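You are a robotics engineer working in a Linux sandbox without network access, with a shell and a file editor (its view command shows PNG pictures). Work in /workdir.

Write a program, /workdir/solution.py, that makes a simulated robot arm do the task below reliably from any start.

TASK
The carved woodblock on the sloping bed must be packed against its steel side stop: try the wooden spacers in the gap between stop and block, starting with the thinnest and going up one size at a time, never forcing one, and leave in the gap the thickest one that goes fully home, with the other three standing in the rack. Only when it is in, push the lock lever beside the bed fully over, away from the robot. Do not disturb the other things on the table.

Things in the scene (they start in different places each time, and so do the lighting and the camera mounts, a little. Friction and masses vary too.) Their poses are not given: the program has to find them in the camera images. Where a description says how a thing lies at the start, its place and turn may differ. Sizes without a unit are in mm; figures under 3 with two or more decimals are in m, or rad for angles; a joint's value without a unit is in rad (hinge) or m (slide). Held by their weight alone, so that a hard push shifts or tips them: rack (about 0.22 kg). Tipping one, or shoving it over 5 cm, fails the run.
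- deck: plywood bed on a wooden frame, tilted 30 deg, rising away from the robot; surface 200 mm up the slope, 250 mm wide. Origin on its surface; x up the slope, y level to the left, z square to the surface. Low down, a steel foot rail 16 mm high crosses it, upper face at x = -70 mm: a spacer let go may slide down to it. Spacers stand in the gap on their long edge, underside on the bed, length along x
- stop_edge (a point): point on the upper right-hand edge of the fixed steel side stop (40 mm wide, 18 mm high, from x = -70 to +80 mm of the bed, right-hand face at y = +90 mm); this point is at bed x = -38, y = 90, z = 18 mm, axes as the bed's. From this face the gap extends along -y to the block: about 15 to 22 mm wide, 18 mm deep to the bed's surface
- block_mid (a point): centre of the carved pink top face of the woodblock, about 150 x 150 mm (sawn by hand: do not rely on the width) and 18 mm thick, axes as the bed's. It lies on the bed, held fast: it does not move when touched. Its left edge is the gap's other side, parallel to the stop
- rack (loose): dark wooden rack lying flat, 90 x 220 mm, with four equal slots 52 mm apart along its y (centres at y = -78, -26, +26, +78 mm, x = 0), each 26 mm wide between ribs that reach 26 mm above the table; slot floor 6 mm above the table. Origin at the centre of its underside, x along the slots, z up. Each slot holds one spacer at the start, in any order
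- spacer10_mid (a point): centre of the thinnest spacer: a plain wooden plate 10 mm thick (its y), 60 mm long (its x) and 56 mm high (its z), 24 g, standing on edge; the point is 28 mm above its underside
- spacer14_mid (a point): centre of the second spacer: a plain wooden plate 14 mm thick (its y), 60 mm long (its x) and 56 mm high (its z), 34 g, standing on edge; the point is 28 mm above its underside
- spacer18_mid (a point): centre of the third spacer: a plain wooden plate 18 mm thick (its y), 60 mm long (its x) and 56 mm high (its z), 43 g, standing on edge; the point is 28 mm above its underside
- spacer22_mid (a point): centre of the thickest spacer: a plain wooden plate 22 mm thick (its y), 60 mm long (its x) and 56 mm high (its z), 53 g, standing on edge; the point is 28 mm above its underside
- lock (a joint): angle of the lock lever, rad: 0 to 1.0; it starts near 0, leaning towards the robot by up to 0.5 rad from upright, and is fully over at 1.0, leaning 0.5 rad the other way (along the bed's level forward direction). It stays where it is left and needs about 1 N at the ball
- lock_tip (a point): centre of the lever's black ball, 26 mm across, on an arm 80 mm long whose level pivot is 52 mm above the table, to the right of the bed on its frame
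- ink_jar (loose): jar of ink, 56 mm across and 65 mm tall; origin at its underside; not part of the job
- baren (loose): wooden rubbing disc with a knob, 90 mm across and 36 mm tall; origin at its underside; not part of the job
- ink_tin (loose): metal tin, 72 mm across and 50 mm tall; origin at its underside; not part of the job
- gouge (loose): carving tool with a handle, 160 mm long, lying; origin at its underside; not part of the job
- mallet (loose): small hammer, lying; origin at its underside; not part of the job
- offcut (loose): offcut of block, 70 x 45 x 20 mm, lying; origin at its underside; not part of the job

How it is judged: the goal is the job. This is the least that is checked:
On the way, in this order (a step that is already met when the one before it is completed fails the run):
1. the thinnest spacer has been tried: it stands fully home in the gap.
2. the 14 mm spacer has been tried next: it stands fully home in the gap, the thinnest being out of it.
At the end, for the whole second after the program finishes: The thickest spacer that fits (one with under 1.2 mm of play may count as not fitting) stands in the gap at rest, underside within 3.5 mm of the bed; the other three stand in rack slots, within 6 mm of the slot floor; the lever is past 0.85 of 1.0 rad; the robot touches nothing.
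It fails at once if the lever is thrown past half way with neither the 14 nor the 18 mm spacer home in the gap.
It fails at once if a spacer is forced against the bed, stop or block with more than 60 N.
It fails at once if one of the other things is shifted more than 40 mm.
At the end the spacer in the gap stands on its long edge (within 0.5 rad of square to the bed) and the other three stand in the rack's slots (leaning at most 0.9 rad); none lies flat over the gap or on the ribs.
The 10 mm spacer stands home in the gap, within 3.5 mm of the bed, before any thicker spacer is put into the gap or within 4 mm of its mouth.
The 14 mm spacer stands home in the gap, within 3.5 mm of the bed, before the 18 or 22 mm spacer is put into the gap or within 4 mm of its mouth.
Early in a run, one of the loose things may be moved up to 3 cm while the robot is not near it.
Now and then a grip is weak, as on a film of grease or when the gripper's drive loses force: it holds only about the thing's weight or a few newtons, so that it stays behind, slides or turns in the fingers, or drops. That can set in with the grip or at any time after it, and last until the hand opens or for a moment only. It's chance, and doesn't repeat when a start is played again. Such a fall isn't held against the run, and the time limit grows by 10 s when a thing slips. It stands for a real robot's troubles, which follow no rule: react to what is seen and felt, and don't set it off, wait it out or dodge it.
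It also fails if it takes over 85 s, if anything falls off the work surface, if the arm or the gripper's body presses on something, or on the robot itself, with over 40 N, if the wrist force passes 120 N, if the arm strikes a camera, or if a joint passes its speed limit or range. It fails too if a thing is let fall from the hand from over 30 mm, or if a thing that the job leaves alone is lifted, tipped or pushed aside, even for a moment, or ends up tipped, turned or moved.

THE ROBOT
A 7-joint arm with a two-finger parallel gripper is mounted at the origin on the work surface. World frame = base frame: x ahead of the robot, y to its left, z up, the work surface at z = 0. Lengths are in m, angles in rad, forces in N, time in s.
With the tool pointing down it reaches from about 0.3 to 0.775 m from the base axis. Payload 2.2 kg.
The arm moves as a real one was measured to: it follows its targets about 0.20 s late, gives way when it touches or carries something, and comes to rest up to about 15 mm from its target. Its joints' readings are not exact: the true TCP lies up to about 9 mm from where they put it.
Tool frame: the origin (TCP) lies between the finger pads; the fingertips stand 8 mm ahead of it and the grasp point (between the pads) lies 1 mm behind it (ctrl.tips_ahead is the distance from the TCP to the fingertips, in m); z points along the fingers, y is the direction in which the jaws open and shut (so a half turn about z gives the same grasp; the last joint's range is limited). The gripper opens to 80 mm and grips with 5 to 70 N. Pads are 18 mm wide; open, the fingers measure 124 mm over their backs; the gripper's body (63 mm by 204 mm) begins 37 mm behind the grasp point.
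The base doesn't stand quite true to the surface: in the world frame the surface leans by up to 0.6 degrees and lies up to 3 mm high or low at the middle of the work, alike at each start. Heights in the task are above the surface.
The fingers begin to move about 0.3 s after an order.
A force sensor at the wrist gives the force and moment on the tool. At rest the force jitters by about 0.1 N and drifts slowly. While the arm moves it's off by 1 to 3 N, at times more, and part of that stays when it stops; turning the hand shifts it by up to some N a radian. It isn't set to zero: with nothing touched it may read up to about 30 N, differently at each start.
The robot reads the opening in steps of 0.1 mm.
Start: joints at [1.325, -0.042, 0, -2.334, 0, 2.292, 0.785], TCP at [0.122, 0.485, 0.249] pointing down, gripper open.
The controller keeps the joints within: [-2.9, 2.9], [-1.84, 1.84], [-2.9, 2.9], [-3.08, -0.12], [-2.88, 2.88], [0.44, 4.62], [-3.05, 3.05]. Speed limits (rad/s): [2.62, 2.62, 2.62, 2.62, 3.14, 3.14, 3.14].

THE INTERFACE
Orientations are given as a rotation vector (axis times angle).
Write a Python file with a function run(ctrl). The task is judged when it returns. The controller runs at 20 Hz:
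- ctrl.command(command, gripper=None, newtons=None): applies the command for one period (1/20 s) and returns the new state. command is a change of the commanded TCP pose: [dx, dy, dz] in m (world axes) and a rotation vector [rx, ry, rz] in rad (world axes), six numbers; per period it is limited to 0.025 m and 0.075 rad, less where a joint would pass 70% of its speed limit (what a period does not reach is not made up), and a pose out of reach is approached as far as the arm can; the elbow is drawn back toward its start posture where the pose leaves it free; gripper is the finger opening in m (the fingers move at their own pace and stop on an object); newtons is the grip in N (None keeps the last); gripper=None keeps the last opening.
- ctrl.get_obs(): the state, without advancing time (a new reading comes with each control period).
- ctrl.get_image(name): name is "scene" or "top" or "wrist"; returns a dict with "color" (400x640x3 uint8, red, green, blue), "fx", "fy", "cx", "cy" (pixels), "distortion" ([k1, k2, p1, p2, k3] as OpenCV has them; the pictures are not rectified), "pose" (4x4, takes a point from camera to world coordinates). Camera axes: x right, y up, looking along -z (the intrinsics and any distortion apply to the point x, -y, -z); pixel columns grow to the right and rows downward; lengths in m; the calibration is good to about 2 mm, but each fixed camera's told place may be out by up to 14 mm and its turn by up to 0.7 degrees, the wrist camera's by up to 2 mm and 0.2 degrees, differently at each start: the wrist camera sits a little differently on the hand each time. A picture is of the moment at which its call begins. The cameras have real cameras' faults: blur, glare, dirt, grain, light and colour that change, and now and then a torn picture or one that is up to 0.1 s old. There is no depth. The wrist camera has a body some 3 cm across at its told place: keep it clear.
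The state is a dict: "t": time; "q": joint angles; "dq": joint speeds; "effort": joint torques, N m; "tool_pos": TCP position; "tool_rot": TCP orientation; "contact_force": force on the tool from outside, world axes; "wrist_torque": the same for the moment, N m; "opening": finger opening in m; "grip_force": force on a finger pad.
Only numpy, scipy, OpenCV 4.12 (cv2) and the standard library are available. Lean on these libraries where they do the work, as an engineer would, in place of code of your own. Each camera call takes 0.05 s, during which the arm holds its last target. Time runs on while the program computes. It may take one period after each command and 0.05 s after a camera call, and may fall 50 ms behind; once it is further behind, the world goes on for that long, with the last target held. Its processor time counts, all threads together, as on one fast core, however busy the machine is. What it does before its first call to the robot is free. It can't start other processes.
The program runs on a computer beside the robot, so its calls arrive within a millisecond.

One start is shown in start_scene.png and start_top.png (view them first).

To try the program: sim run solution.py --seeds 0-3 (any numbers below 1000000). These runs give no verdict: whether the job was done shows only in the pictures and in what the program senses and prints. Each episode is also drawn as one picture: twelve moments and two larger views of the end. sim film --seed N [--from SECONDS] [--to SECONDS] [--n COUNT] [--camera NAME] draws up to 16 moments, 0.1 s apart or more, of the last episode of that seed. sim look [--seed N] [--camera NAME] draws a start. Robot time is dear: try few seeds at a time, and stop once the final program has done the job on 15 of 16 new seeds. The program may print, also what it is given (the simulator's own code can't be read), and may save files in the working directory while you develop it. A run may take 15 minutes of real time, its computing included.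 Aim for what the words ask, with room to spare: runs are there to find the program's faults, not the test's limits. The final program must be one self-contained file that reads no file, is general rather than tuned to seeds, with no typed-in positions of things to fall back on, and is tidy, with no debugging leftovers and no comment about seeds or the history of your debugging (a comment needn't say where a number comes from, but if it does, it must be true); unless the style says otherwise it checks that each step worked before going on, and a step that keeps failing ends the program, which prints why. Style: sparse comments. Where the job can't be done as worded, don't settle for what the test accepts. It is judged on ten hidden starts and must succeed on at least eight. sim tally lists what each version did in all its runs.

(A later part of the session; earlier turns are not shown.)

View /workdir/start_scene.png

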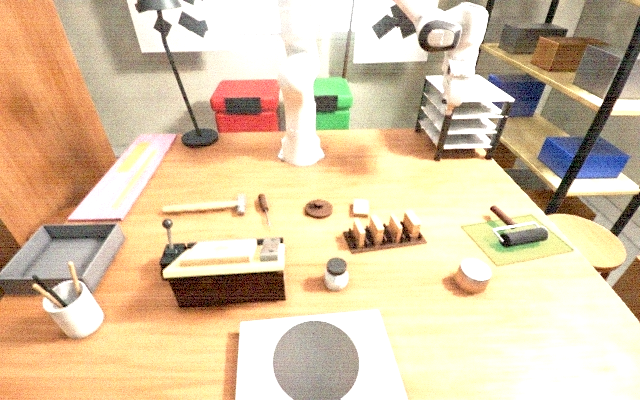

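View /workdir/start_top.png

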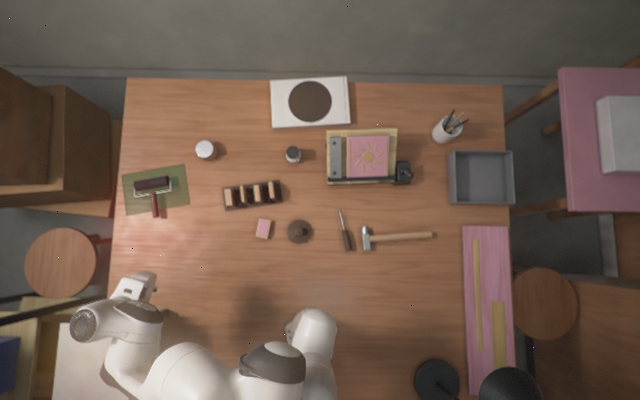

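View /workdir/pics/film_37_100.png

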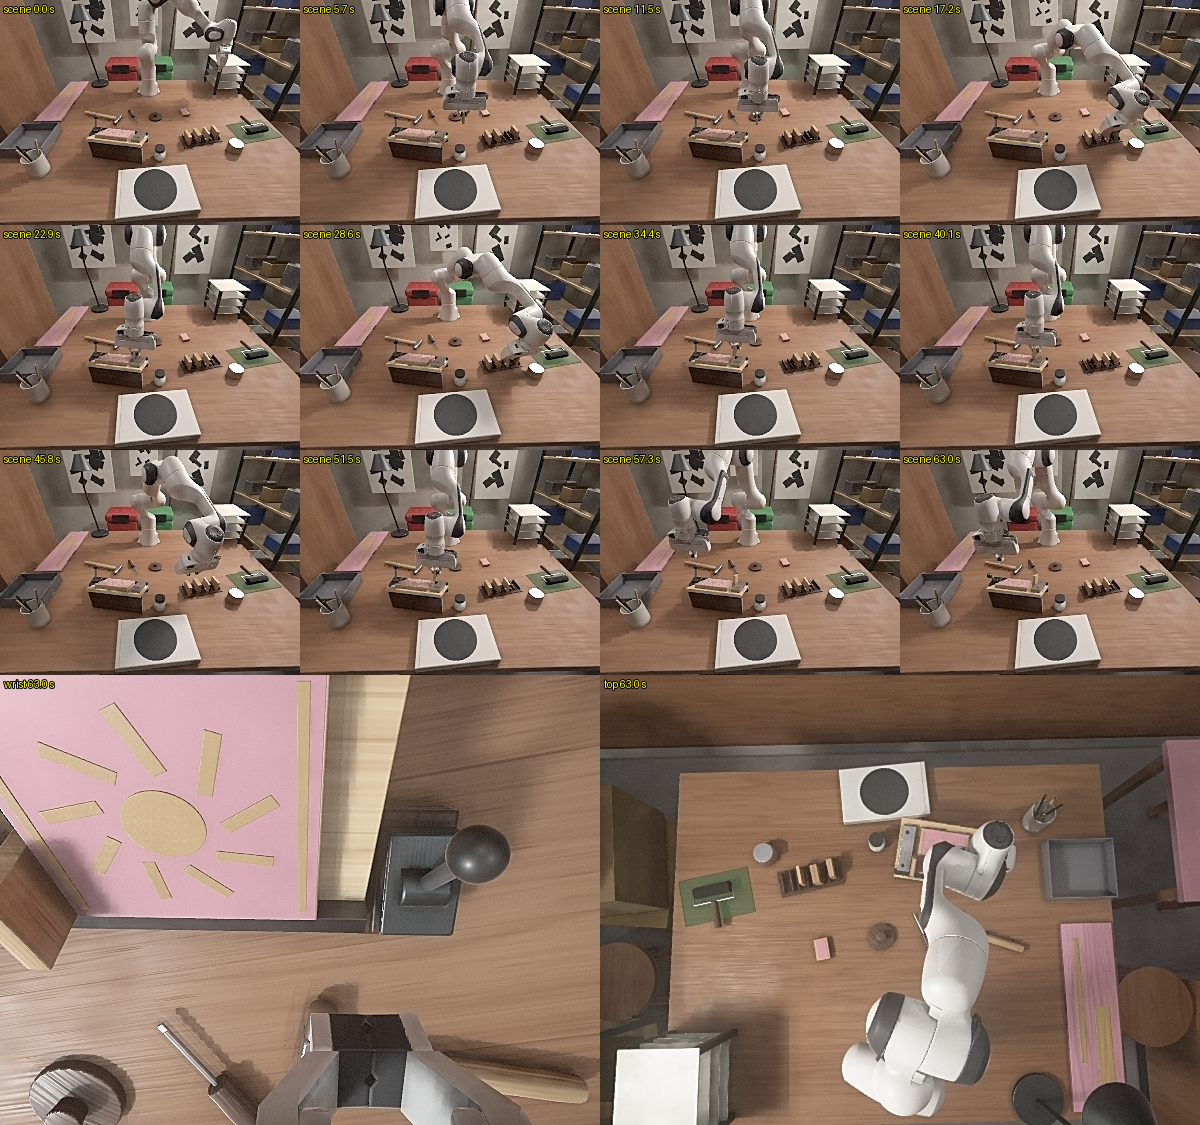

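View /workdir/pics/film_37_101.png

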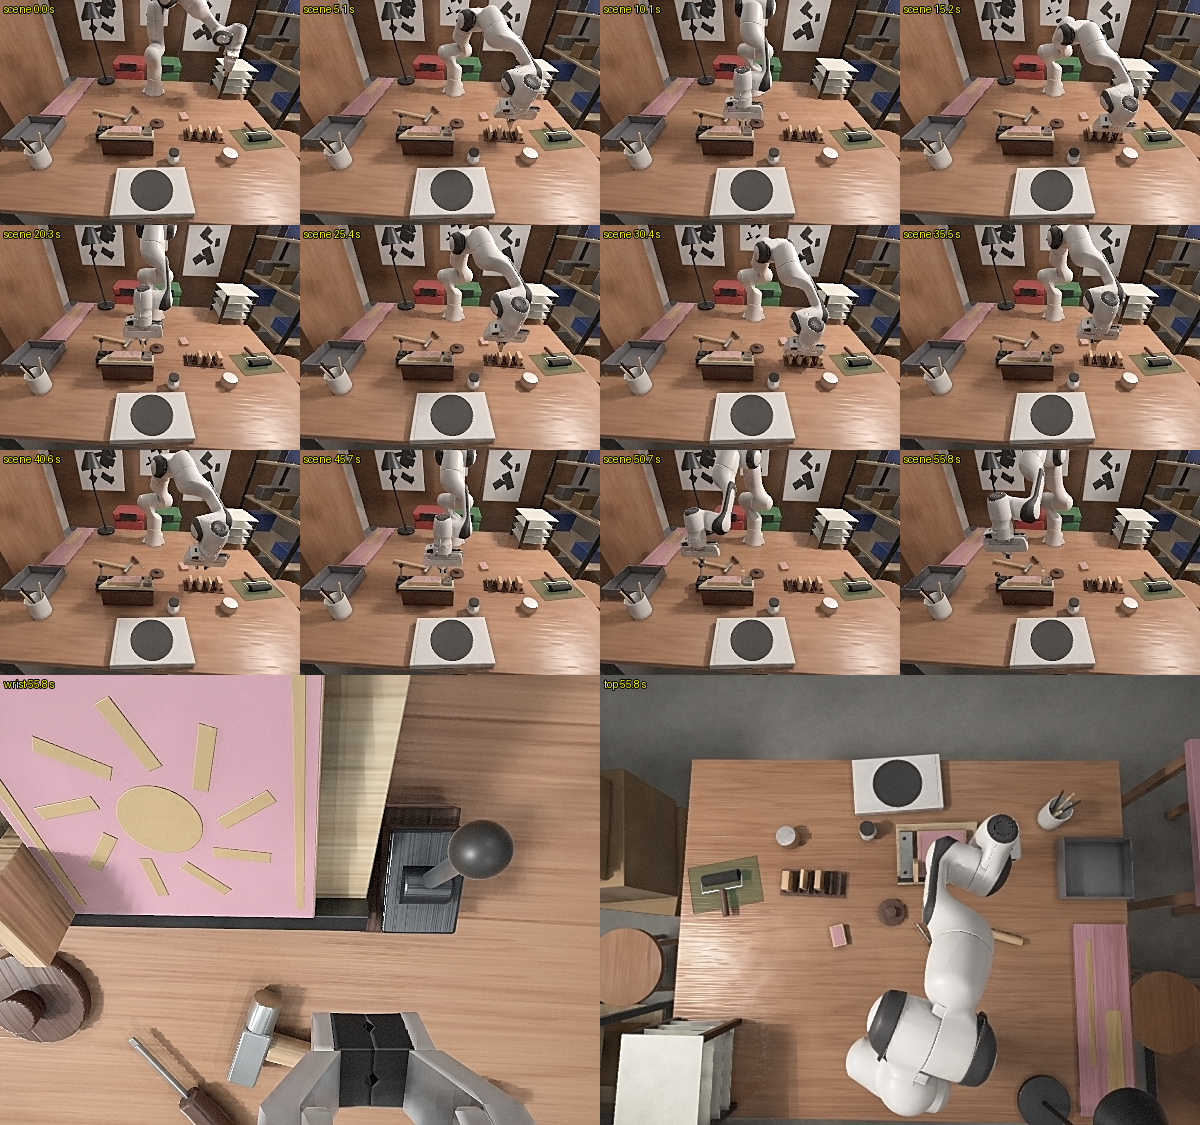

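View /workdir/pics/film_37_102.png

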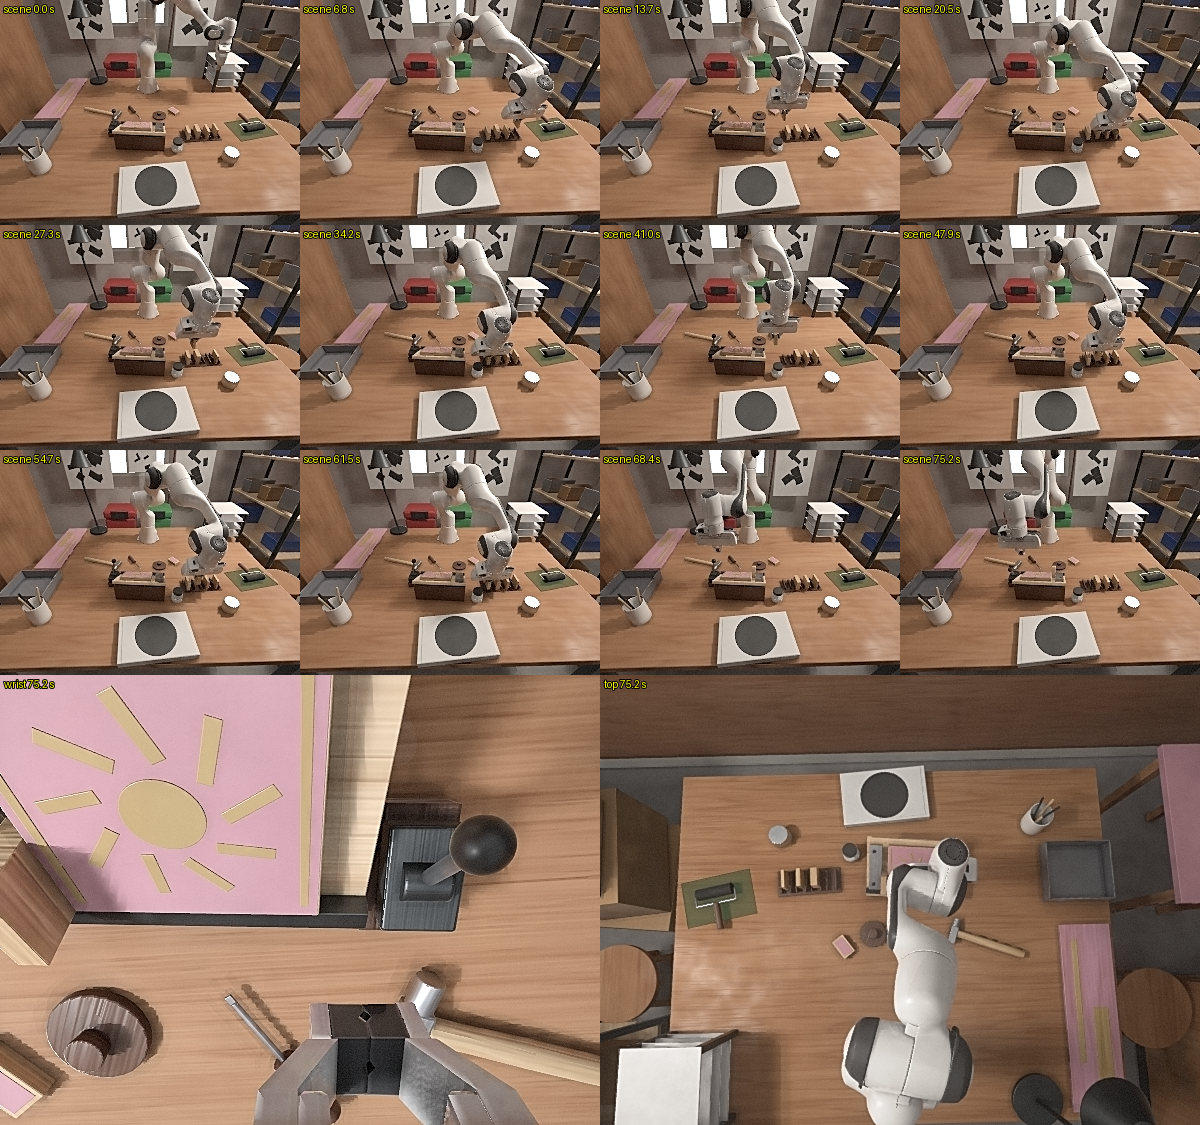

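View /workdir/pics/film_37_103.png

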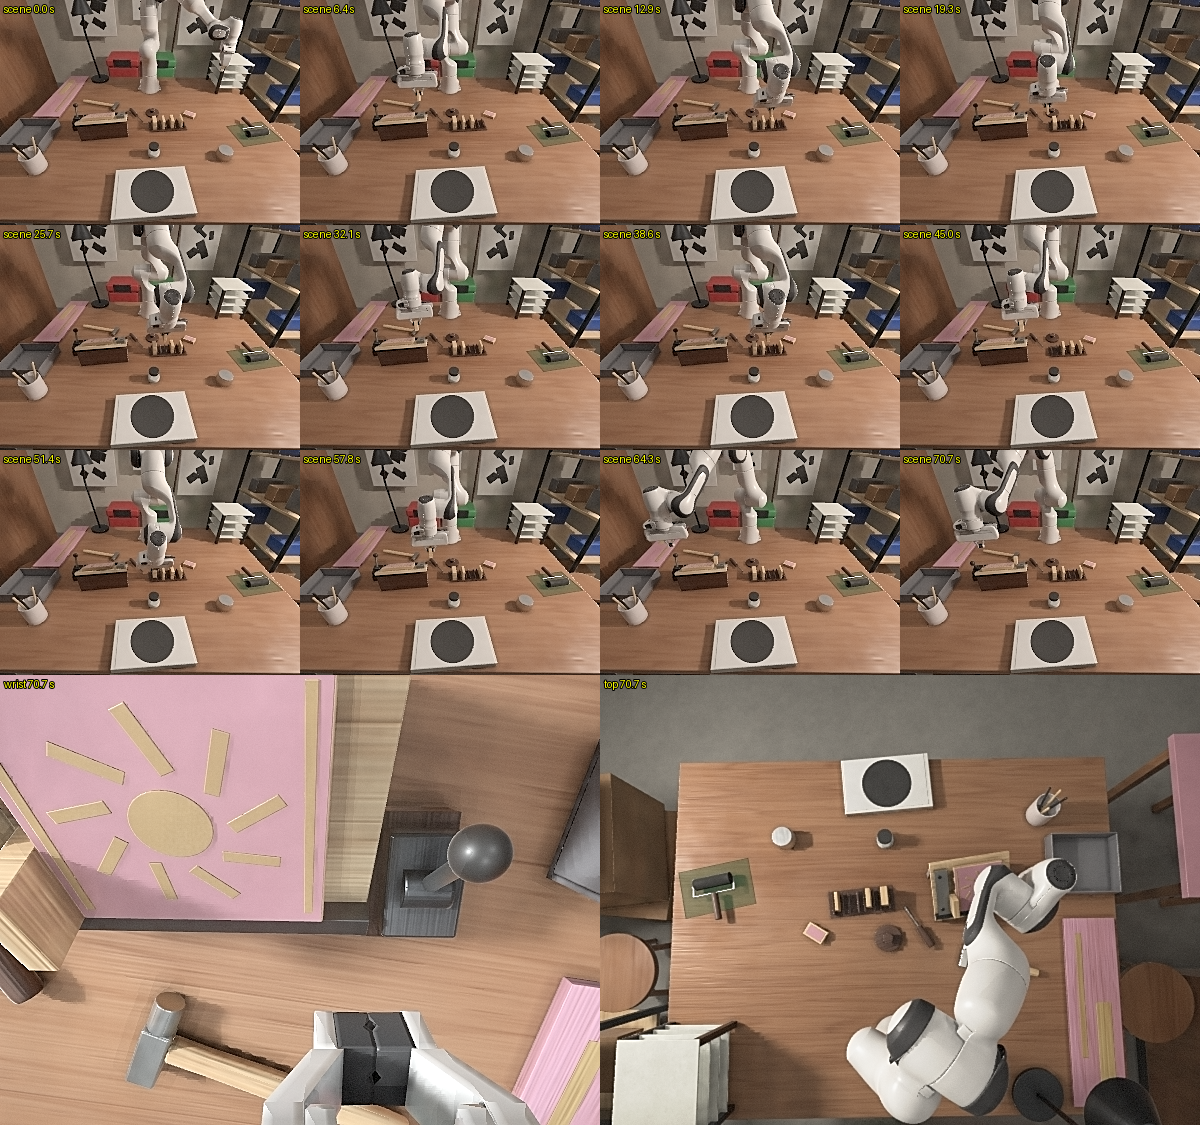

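```bash
cd /workdir && cat > z_gap.py <<'E'

def run(ctrl):
    j=Job(ctrl);a=j.arm
    j.survey();j.plan_grip()
    size=0.014
    j.with_spacer(0.010, partial(j.pick_from_rack,0.010), j.offer)
    size=0.010
    seat=j.in_gap(0);ac=seat[:3,1]
    print('camera gap',j.gap)
    for h in (0.013,):
        a.move(j.hand(j.bed@pose(SEAT_X,STOP_FACE-j.gap/2,h)));a.settle(0.0005);a.tare()
        g=a.goal
        for s in (1,-1):
            rows=[]
            for k in range(60):
                a.step(pose(*s*ac*(0.002*min(1,k/5)+k*0.00012))@g)
                f=-a.force@ac*s
                rows.append((round(j.held_in(seat)[1]*1e3,2),round(f,1)))
                if f>6:break
            print(s,[(float(x),float(y)) for x,y in rows[::2]])
            a.move(g);a.settle(0.0005);a.tare()
E
cat solution.py z_gap.py > gap_test.py; sim run gap_test.py --seeds 100
```

```text
seed 100: ran (19.65 s, 0.65 s of it while the program computed)
  peaks (forces smoothed over 0.04 s; joint_speed as a share of its limit): {'wrist_N': 9.8, 'joint_speed': 0.37}
  printed:
    camera gap 0.018503127483172514
    1 [(-0.06, 0.1), (0.01, 0.1), (1.45, -0.2), (3.1, -0.4), (3.01, -0.5), (2.66, -0.1), (3.65, -0.1), (3.95, -0.4), (3.55, -0.0), (3.75, -0.3), (4.09, -0.0), (4.29, -0.1), (4.58, 0.1), (4.53, 0.3), (4.61, 0.7), (4.62, 0.7), (4.65, 1.0), (4.71, 1.2), (4.72, 1.3), (4.75, 1.7), (4.79, 1.6), (4.8, 2.0), (4.85, 2.2), (4.86, 2.4), (4.91, 2.8), (4.97, 3.0), (4.96, 3.1), (5.06, 3.8), (5.06, 3.7), (5.14, 4.6)]
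    -1 [(1.35, 0.3), (0.99, 0.5), (-0.2, 0.5), (-1.72, 0.2), (-2.06, 0.3), (-1.98, 0.1), (-1.97, 0.5), (-1.97, 0.4), (-2.09, 0.1), (-2.87, 0.4), (-3.02, 1.1), (-3.01, 1.4), (-3.06, 1.5), (-3.13, 2.1), (-3.15, 2.2), (-3.2, 2.8), (-3.21, 2.9), (-3.21, 2.8), (-3.26, 3.3), (-3.3, 3.6), (-3.35, 4.0), (-3.36, 4.2), (-3.35, 4.3), (-3.44, 5.1), (-3.47, 5.3), (-3.5, 5.7), (-3.5, 5.5)]
seed 100 drawn, picture: /workdir/pics/film_38_100.png
1 run
```

```bash
cd /workdir && sim run solution.py --seeds 104-107
```

```text
seed 104: ran (71.08 s, 1.03 s of it while the program computed)
  peaks (forces smoothed over 0.04 s; joint_speed as a share of its limit): {'wrist_N': 12.86, 'joint_speed': 0.29}
  printed:
      9.6 s  the 10 mm spacer is home in the gap of 20.0 mm
     22.3 s  the 14 mm spacer is home in the gap of 20.1 mm
     35.8 s  the 18 mm spacer is home in the gap of 20.2 mm
     47.8 s  the 22 mm spacer does not go into the gap of 20.1 mm
     61.8 s  the 18 mm spacer is home in the gap of 20.1 mm
     69.7 s  done: the 18 mm spacer is in and the lever is over
seed 105: ran (52.89 s, 0.54 s of it while the program computed)
  peaks (forces smoothed over 0.04 s; joint_speed as a share of its limit): {'wrist_N': 13.12, 'joint_speed': 0.45}
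  printed:
      4.9 s  the grip has gone weak: gripping afresh
     11.7 s  the 10 mm spacer is home in the gap of 20.8 mm
     12.9 s  the grip has gone weak: gripping afresh
     27.4 s  the 14 mm spacer is home in the gap of 20.9 mm
     36.8 s  the grip has gone weak: gripping afresh
     43.7 s  the 18 mm spacer is home in the gap of 20.9 mm
     44.2 s  no time to try the 22 mm spacer, which the camera shows to be too thick
     51.5 s  done: the 18 mm spacer is in and the lever is over
seed 106: ran (61.63 s, 0.73 s of it while the program computed)
  peaks (forces smoothed over 0.04 s; joint_speed as a share of its limit): {'wrist_N': 8.43, 'joint_speed': 0.39}
  printed:
      9.9 s  the 10 mm spacer is home in the gap of 18.3 mm
     23.7 s  the 14 mm spacer is home in the gap of 18.4 mm
     39.4 s  the 18 mm spacer does not go into the gap of 18.4 mm
     52.4 s  the 14 mm spacer is home in the gap of 18.5 mm
     60.3 s  done: the 14 mm spacer is in and the lever is over
seed 107: ran (71.28 s, 0.78 s of it while the program computed)
  peaks (forces smoothed over 0.04 s; joint_speed as a share of its limit): {'wrist_N': 14.09, 'joint_speed': 0.44}
  printed:
      9.5 s  the 10 mm spacer is home in the gap of 19.0 mm
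     10.7 s  the grip has gone weak: gripping afresh
     22.8 s  the 14 mm spacer is home in the gap of 19.2 mm
     35.8 s  the 18 mm spacer is home in the gap of 19.3 mm
     47.3 s  the 22 mm spacer does not go into the gap of 19.3 mm
     56.1 s  the grip has gone weak: gripping afresh
     62.0 s  the 18 mm spacer is home in the gap of 19.3 mm
     69.9 s  done: the 18 mm spacer is in and the lever is over
seed 104 drawn, picture: /workdir/pics/film_42_104.png
seed 105 drawn, picture: /workdir/pics/film_42_105.png
seed 106 drawn, picture: /workdir/pics/film_42_106.png
seed 107 drawn, picture: /workdir/pics/film_42_107.png
4 run
```

```bash
cd /workdir && cat > ends.py <<'E'
import sys,glob,cv2,numpy as np
rows=[]
for s in sys.argv[2:]:
    im=cv2.imread(f'pics/film_{sys.argv[1]}_{s}.png')
    a=cv2.resize(im[80:192,50:290],(480,225));b=cv2.resize(im[530:642,950:1190],(480,225))
    rows.append(np.hstack([np.vstack([a,b]),im[675:1125]]))
cv2.imwrite('m.png',np.vstack(rows))
E
python3 ends.py 42 104 105 106 107
```

View /workdir/m.png

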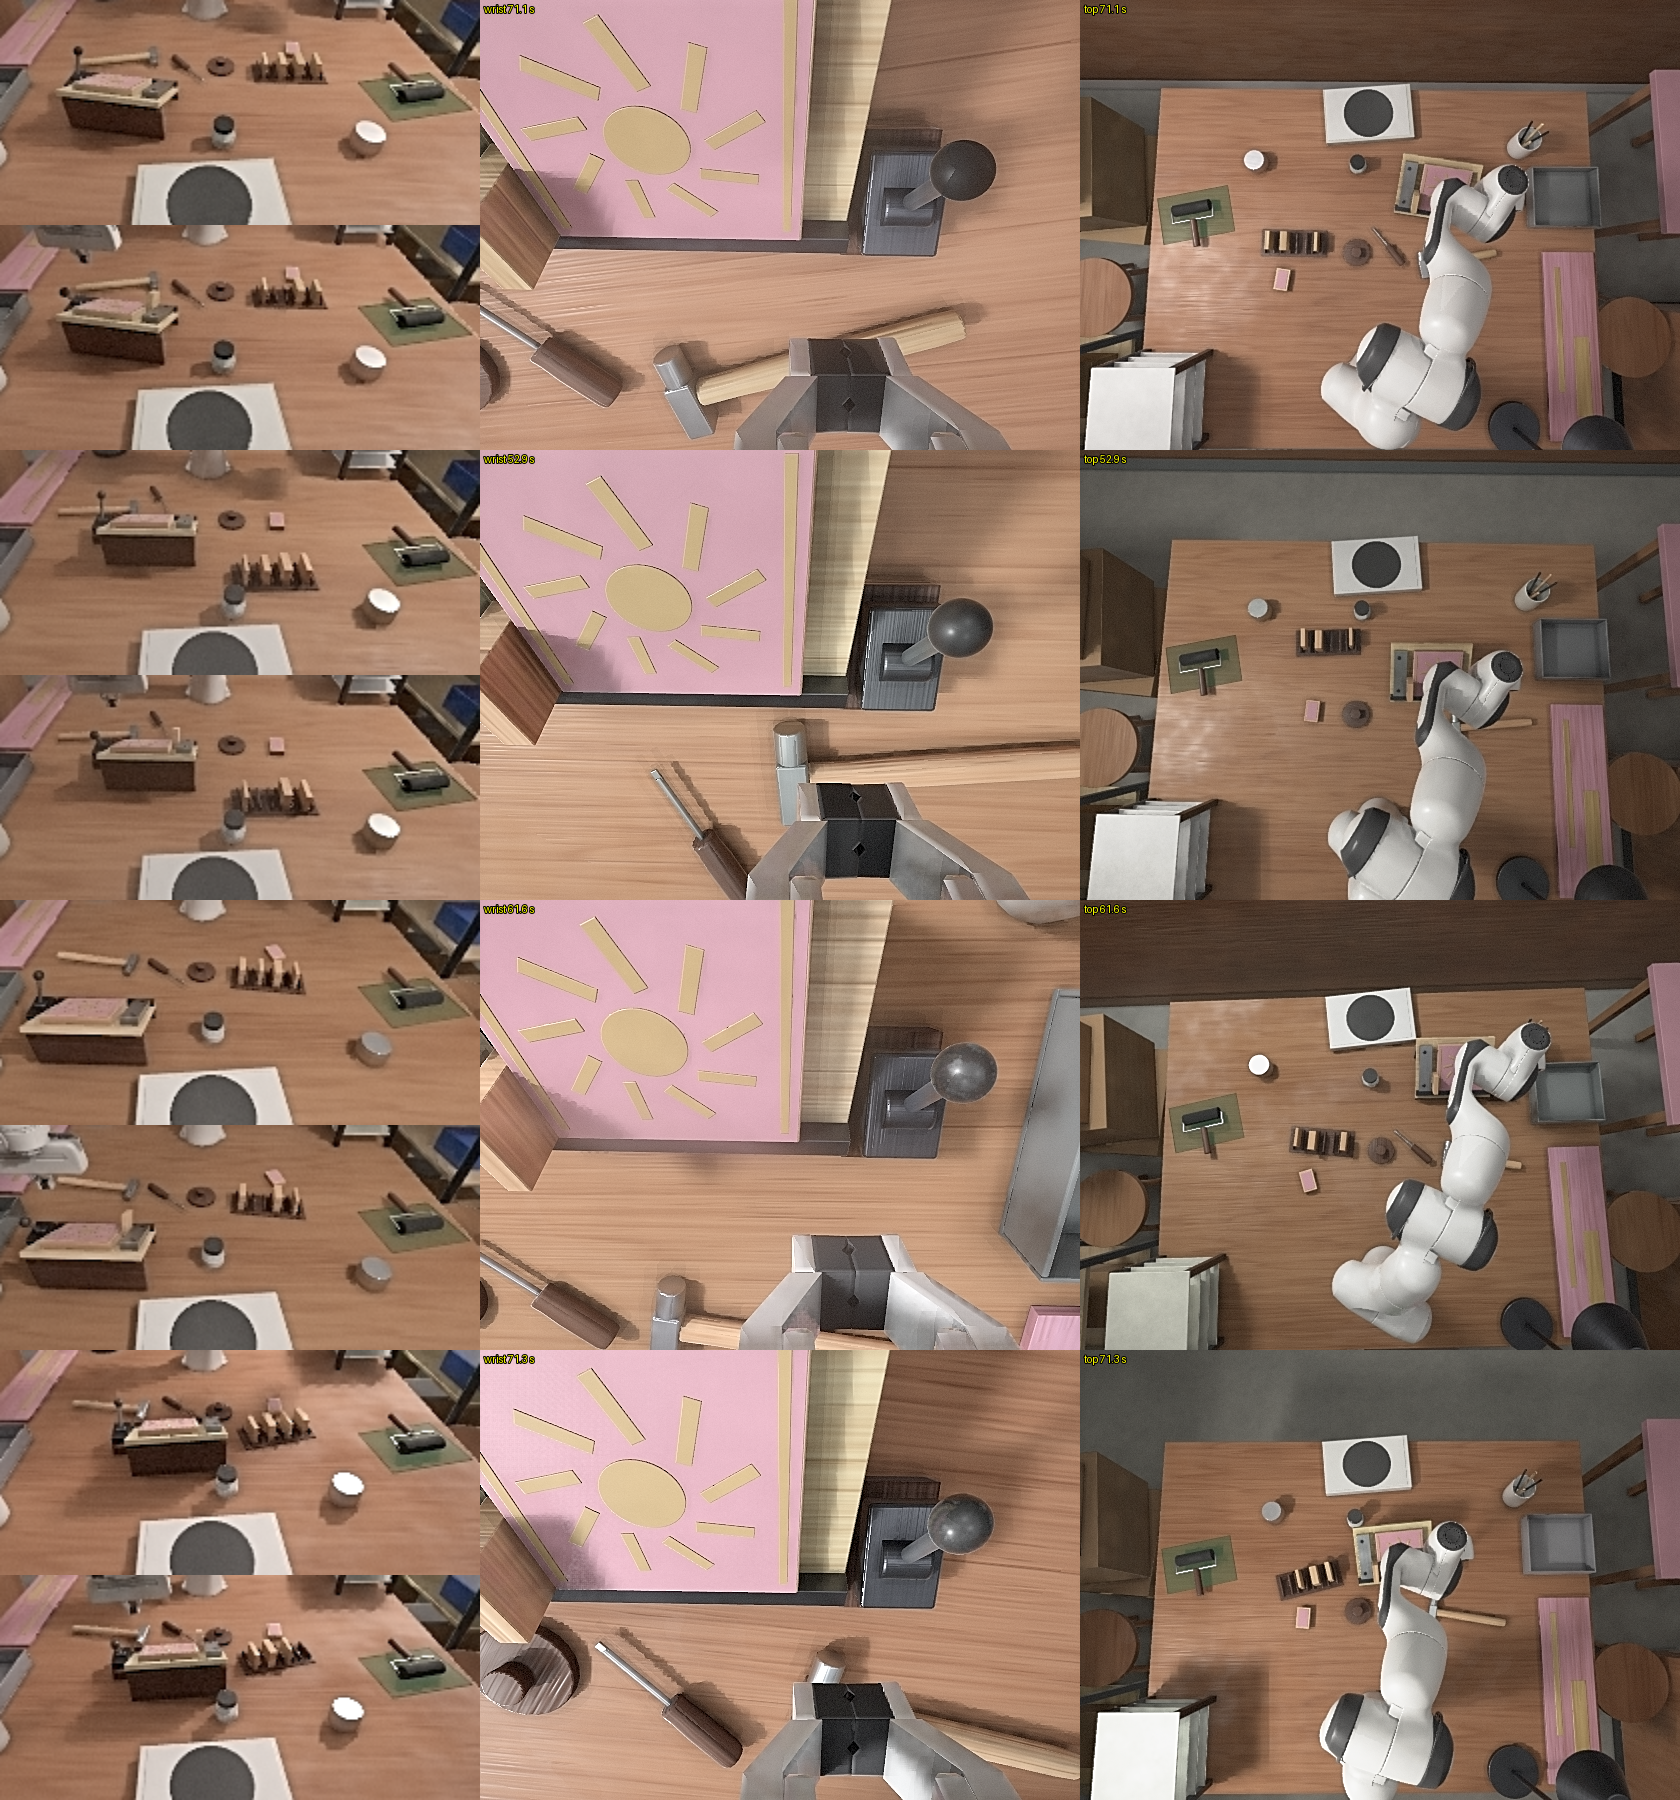

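```bash
cd /workdir && sim run solution.py --seeds 108-111
```

```text
seed 108: ran (55.87 s, 0.57 s of it while the program computed)
  peaks (forces smoothed over 0.04 s; joint_speed as a share of its limit): {'wrist_N': 13.42, 'joint_speed': 0.41}
  printed:
      9.2 s  the 10 mm spacer is home in the gap of 16.4 mm
     22.1 s  the 14 mm spacer is home in the gap of 16.6 mm
     33.9 s  the 18 mm spacer does not go into the gap of 16.6 mm
     47.2 s  the 14 mm spacer is home in the gap of 16.6 mm
     54.5 s  done: the 14 mm spacer is in and the lever is over
seed 109: ran (67.46 s, 0.66 s of it while the program computed)
  peaks (forces smoothed over 0.04 s; joint_speed as a share of its limit): {'wrist_N': 9.1, 'joint_speed': 0.38}
  printed:
      9.2 s  the 10 mm spacer is home in the gap of 20.5 mm
     20.8 s  the 14 mm spacer is home in the gap of 20.6 mm
     22.0 s  the grip has gone weak: gripping afresh
     34.9 s  the 18 mm spacer is home in the gap of 20.7 mm
     45.8 s  the 22 mm spacer does not go into the gap of 20.7 mm
     58.8 s  the 18 mm spacer is home in the gap of 20.7 mm
     66.1 s  done: the 18 mm spacer is in and the lever is over
seed 110: ran (46.79 s, 0.39 s of it while the program computed)
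  peaks (forces smoothed over 0.04 s; joint_speed as a share of its limit): {'wrist_N': 9.63, 'joint_speed': 0.46}
  printed:
      9.9 s  the 10 mm spacer is home in the gap of 18.6 mm
     23.9 s  the 14 mm spacer is home in the gap of 18.8 mm
     37.9 s  the 18 mm spacer is home in the gap of 18.9 mm
     38.4 s  the 18 mm spacer fills the gap, so no thicker one can go in
     45.4 s  done: the 18 mm spacer is in and the lever is over
seed 111: ran (69.73 s, 0.63 s of it while the program computed)
  peaks (forces smoothed over 0.04 s; joint_speed as a share of its limit): {'wrist_N': 10.97, 'joint_speed': 0.45}
  printed:
      9.0 s  the 10 mm spacer is home in the gap of 21.1 mm
     20.5 s  the 14 mm spacer is home in the gap of 21.2 mm
     26.2 s  the spacer has moved in the fingers
     34.5 s  the 18 mm spacer is home in the gap of 21.3 mm
     46.2 s  the 22 mm spacer does not go into the gap of 21.3 mm
     60.6 s  the 18 mm spacer is home in the gap of 21.3 mm
     68.4 s  done: the 18 mm spacer is in and the lever is over
seed 108 drawn, picture: /workdir/pics/film_46_108.png
seed 109 drawn, picture: /workdir/pics/film_46_109.png
seed 110 drawn, picture: /workdir/pics/film_46_110.png
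seed 111 drawn, picture: /workdir/pics/film_46_111.png
4 run
```

```bash
cd /workdir && python3 ends.py 46 108 109 110 111
```

View /workdir/m.png

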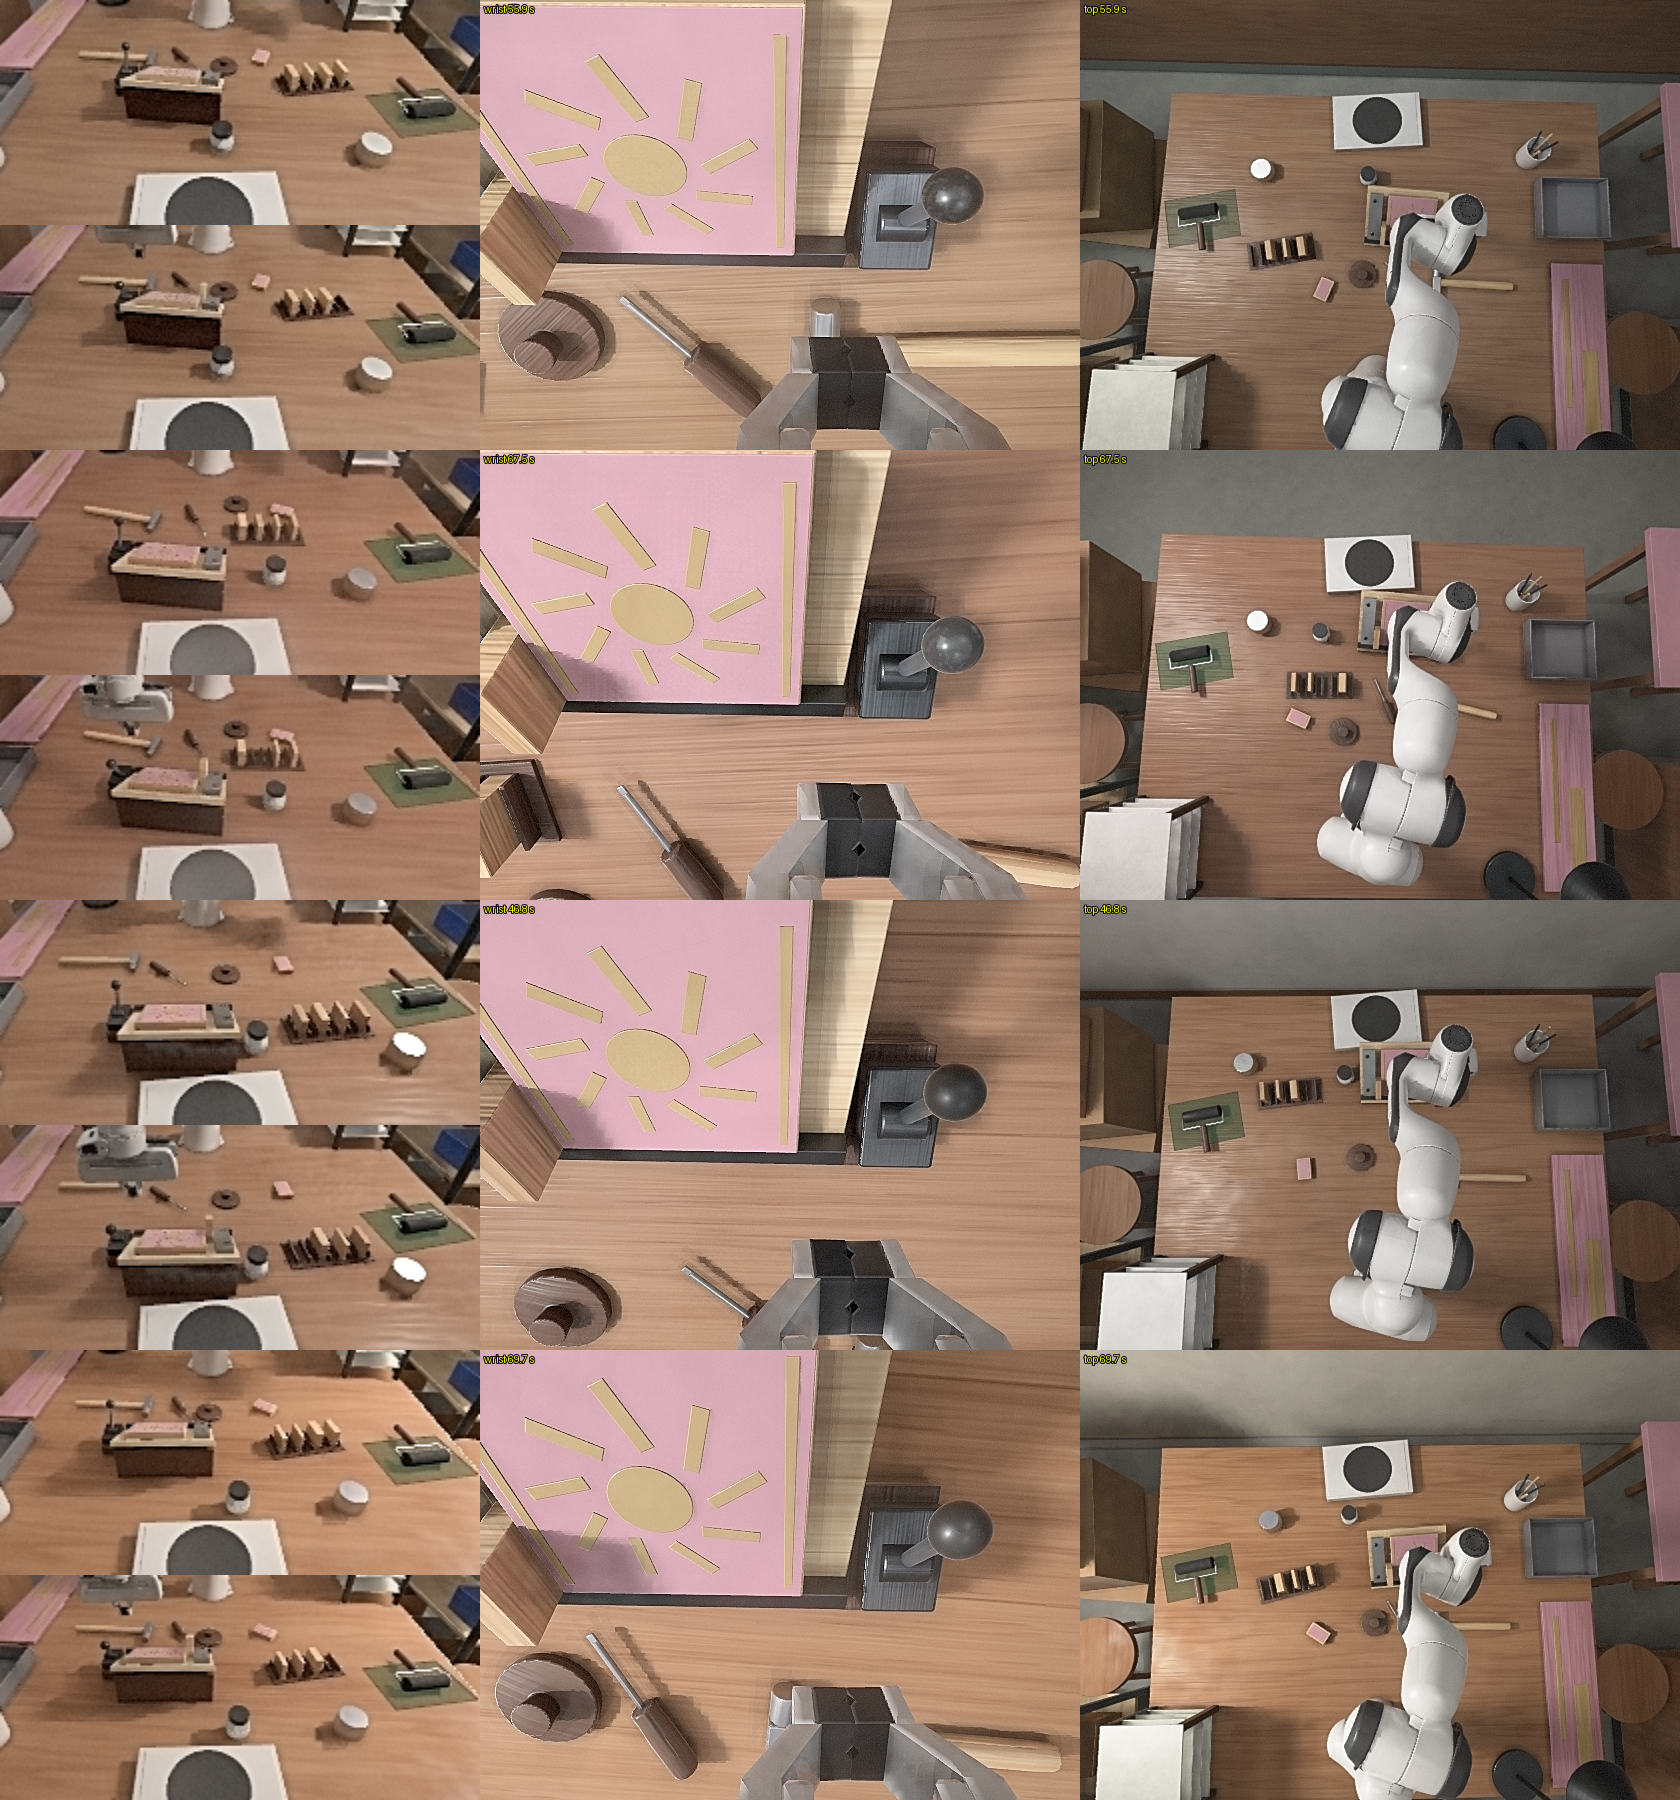

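```bash
cd /workdir && sim run solution.py --seeds 112-115
```

```text
seed 112: ran (57.48 s, 0.47 s of it while the program computed)
  peaks (forces smoothed over 0.04 s; joint_speed as a share of its limit): {'wrist_N': 14.07, 'joint_speed': 0.37}
  printed:
      9.0 s  the 10 mm spacer is home in the gap of 17.2 mm
     14.5 s  the spacer has moved in the fingers
     22.3 s  the 14 mm spacer is home in the gap of 17.3 mm
     30.7 s  the grip has gone weak: gripping afresh
     35.7 s  the 18 mm spacer does not go into the gap of 17.3 mm
     48.7 s  the 14 mm spacer is home in the gap of 17.3 mm
     56.1 s  done: the 14 mm spacer is in and the lever is over
seed 113: ran (69.06 s, 0.41 s of it while the program computed)
  peaks (forces smoothed over 0.04 s; joint_speed as a share of its limit): {'wrist_N': 9.38, 'joint_speed': 0.39}
  printed:
      9.7 s  the 10 mm spacer is home in the gap of 22.0 mm
     10.9 s  the grip has gone weak: gripping afresh
     23.3 s  the 14 mm spacer is home in the gap of 22.1 mm
     35.4 s  the 18 mm spacer is home in the gap of 22.2 mm
     47.2 s  the 22 mm spacer does not go into the gap of 22.2 mm
     60.3 s  the 18 mm spacer is home in the gap of 22.2 mm
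     67.7 s  done: the 18 mm spacer is in and the lever is over
seed 114: ran (48.31 s, 0.41 s of it while the program computed)
  peaks (forces smoothed over 0.04 s; joint_speed as a share of its limit): {'wrist_N': 10.66, 'joint_speed': 0.43}
  printed:
      4.6 s  the grip has gone weak: gripping afresh
     11.4 s  the 10 mm spacer is home in the gap of 18.3 mm
     25.6 s  the 14 mm spacer is home in the gap of 18.4 mm
     39.0 s  the 18 mm spacer is home in the gap of 18.4 mm
     39.4 s  the 18 mm spacer fills the gap, so no thicker one can go in
     47.0 s  done: the 18 mm spacer is in and the lever is over
seed 115: ran (74.23 s, 0.43 s of it while the program computed)
  peaks (forces smoothed over 0.04 s; joint_speed as a share of its limit): {'wrist_N': 11.84, 'joint_speed': 0.44}
  printed:
      9.4 s  the 10 mm spacer is home in the gap of 21.1 mm
     23.0 s  the 14 mm spacer is home in the gap of 21.2 mm
     37.2 s  the 18 mm spacer is home in the gap of 21.3 mm
     50.1 s  the 22 mm spacer does not go into the gap of 21.3 mm
     65.0 s  the 18 mm spacer is home in the gap of 21.4 mm
     72.9 s  done: the 18 mm spacer is in and the lever is over
seed 112 drawn, picture: /workdir/pics/film_50_112.png
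seed 113 drawn, picture: /workdir/pics/film_50_113.png
seed 114 drawn, picture: /workdir/pics/film_50_114.png
seed 115 drawn, picture: /workdir/pics/film_50_115.png
4 run
```

```bash
cd /workdir && python3 ends.py 50 112 113 114 115; sim tally | tail -30; grep -n -i "seed\|open(\|pickle\|debug" solution.py | grep -v "arm.open\|def open"
```

View /workdir/m.png

```text
versions 1-5: 7 runs
version 6, p3.py: 1 runs, on seeds 1; peak wrist force 3 N, highest fall 0 mm, largest shift of a thing to be left alone 0 mm
version 7, dev.py: 4 runs, on seeds 1-4; peak wrist force 23 N, highest fall 8 mm, largest shift of a thing to be left alone 0 mm
version 8, cal.py: 2 runs, on seeds 3-4; peak wrist force 8 N, highest fall 0 mm, largest shift of a thing to be left alone 0 mm
version 9, dev.py: 3 runs, on seeds 3-5; peak wrist force 13 N, highest fall 0 mm, largest shift of a thing to be left alone 0 mm
version 10, dev.py: 6 runs, on seeds 6-11; peak wrist force 14 N, highest fall 0 mm, largest shift of a thing to be left alone 27 mm
version 11, topple.py: 1 runs, on seeds 8; peak wrist force 18 N, highest fall 0 mm, largest shift of a thing to be left alone 0 mm
version 12, dev.py: 1 runs, on seeds 6; peak wrist force 10 N, highest fall 0 mm, largest shift of a thing to be left alone 0 mm
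version 13, dev.py: 4 runs, on seeds 32,34,39,47; peak wrist force 13 N, highest fall 0 mm, largest shift of a thing to be left alone 0 mm
version 14, dev.py: 3 runs, on seeds 32,34,39; peak wrist force 14 N, highest fall 0 mm, largest shift of a thing to be left alone 0 mm
version 15, drop.py: 1 runs, on seeds 2; peak wrist force 9 N, highest fall 6 mm, largest shift of a thing to be left alone 0 mm
version 16, solution.py as it stands: 16 runs, on seeds 100-115; peak wrist force 14 N, highest fall 0 mm, largest shift of a thing to be left alone 0 mm
version 17, gap_test.py: 1 runs, on seeds 100; peak wrist force 10 N, highest fall 0 mm, largest shift of a thing to be left alone 0 mm
```

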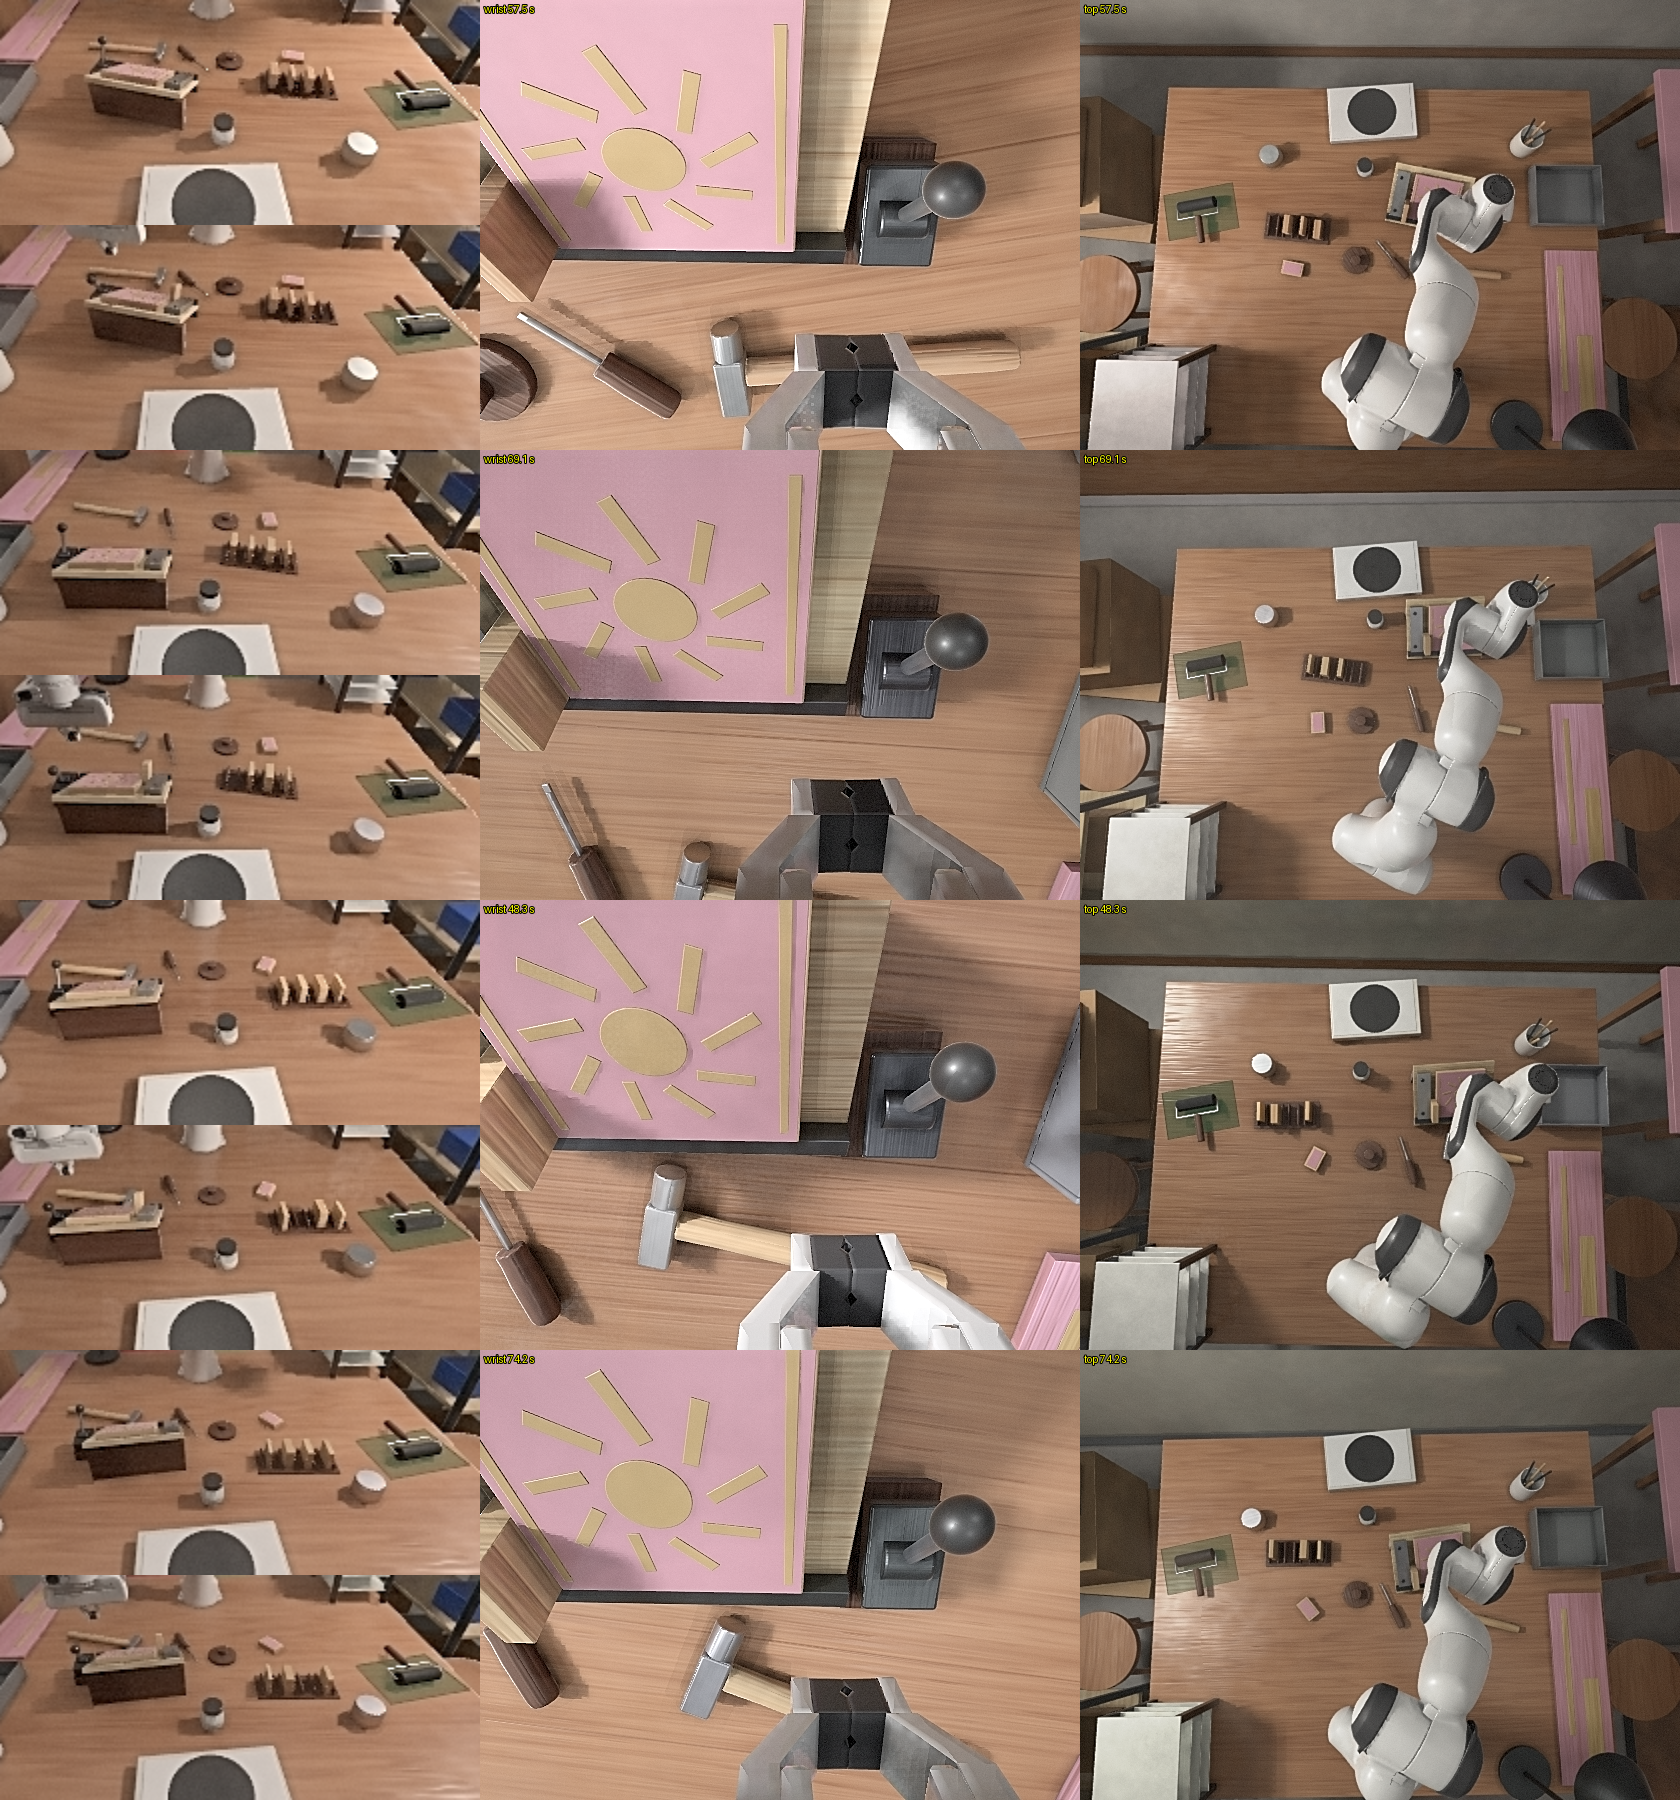

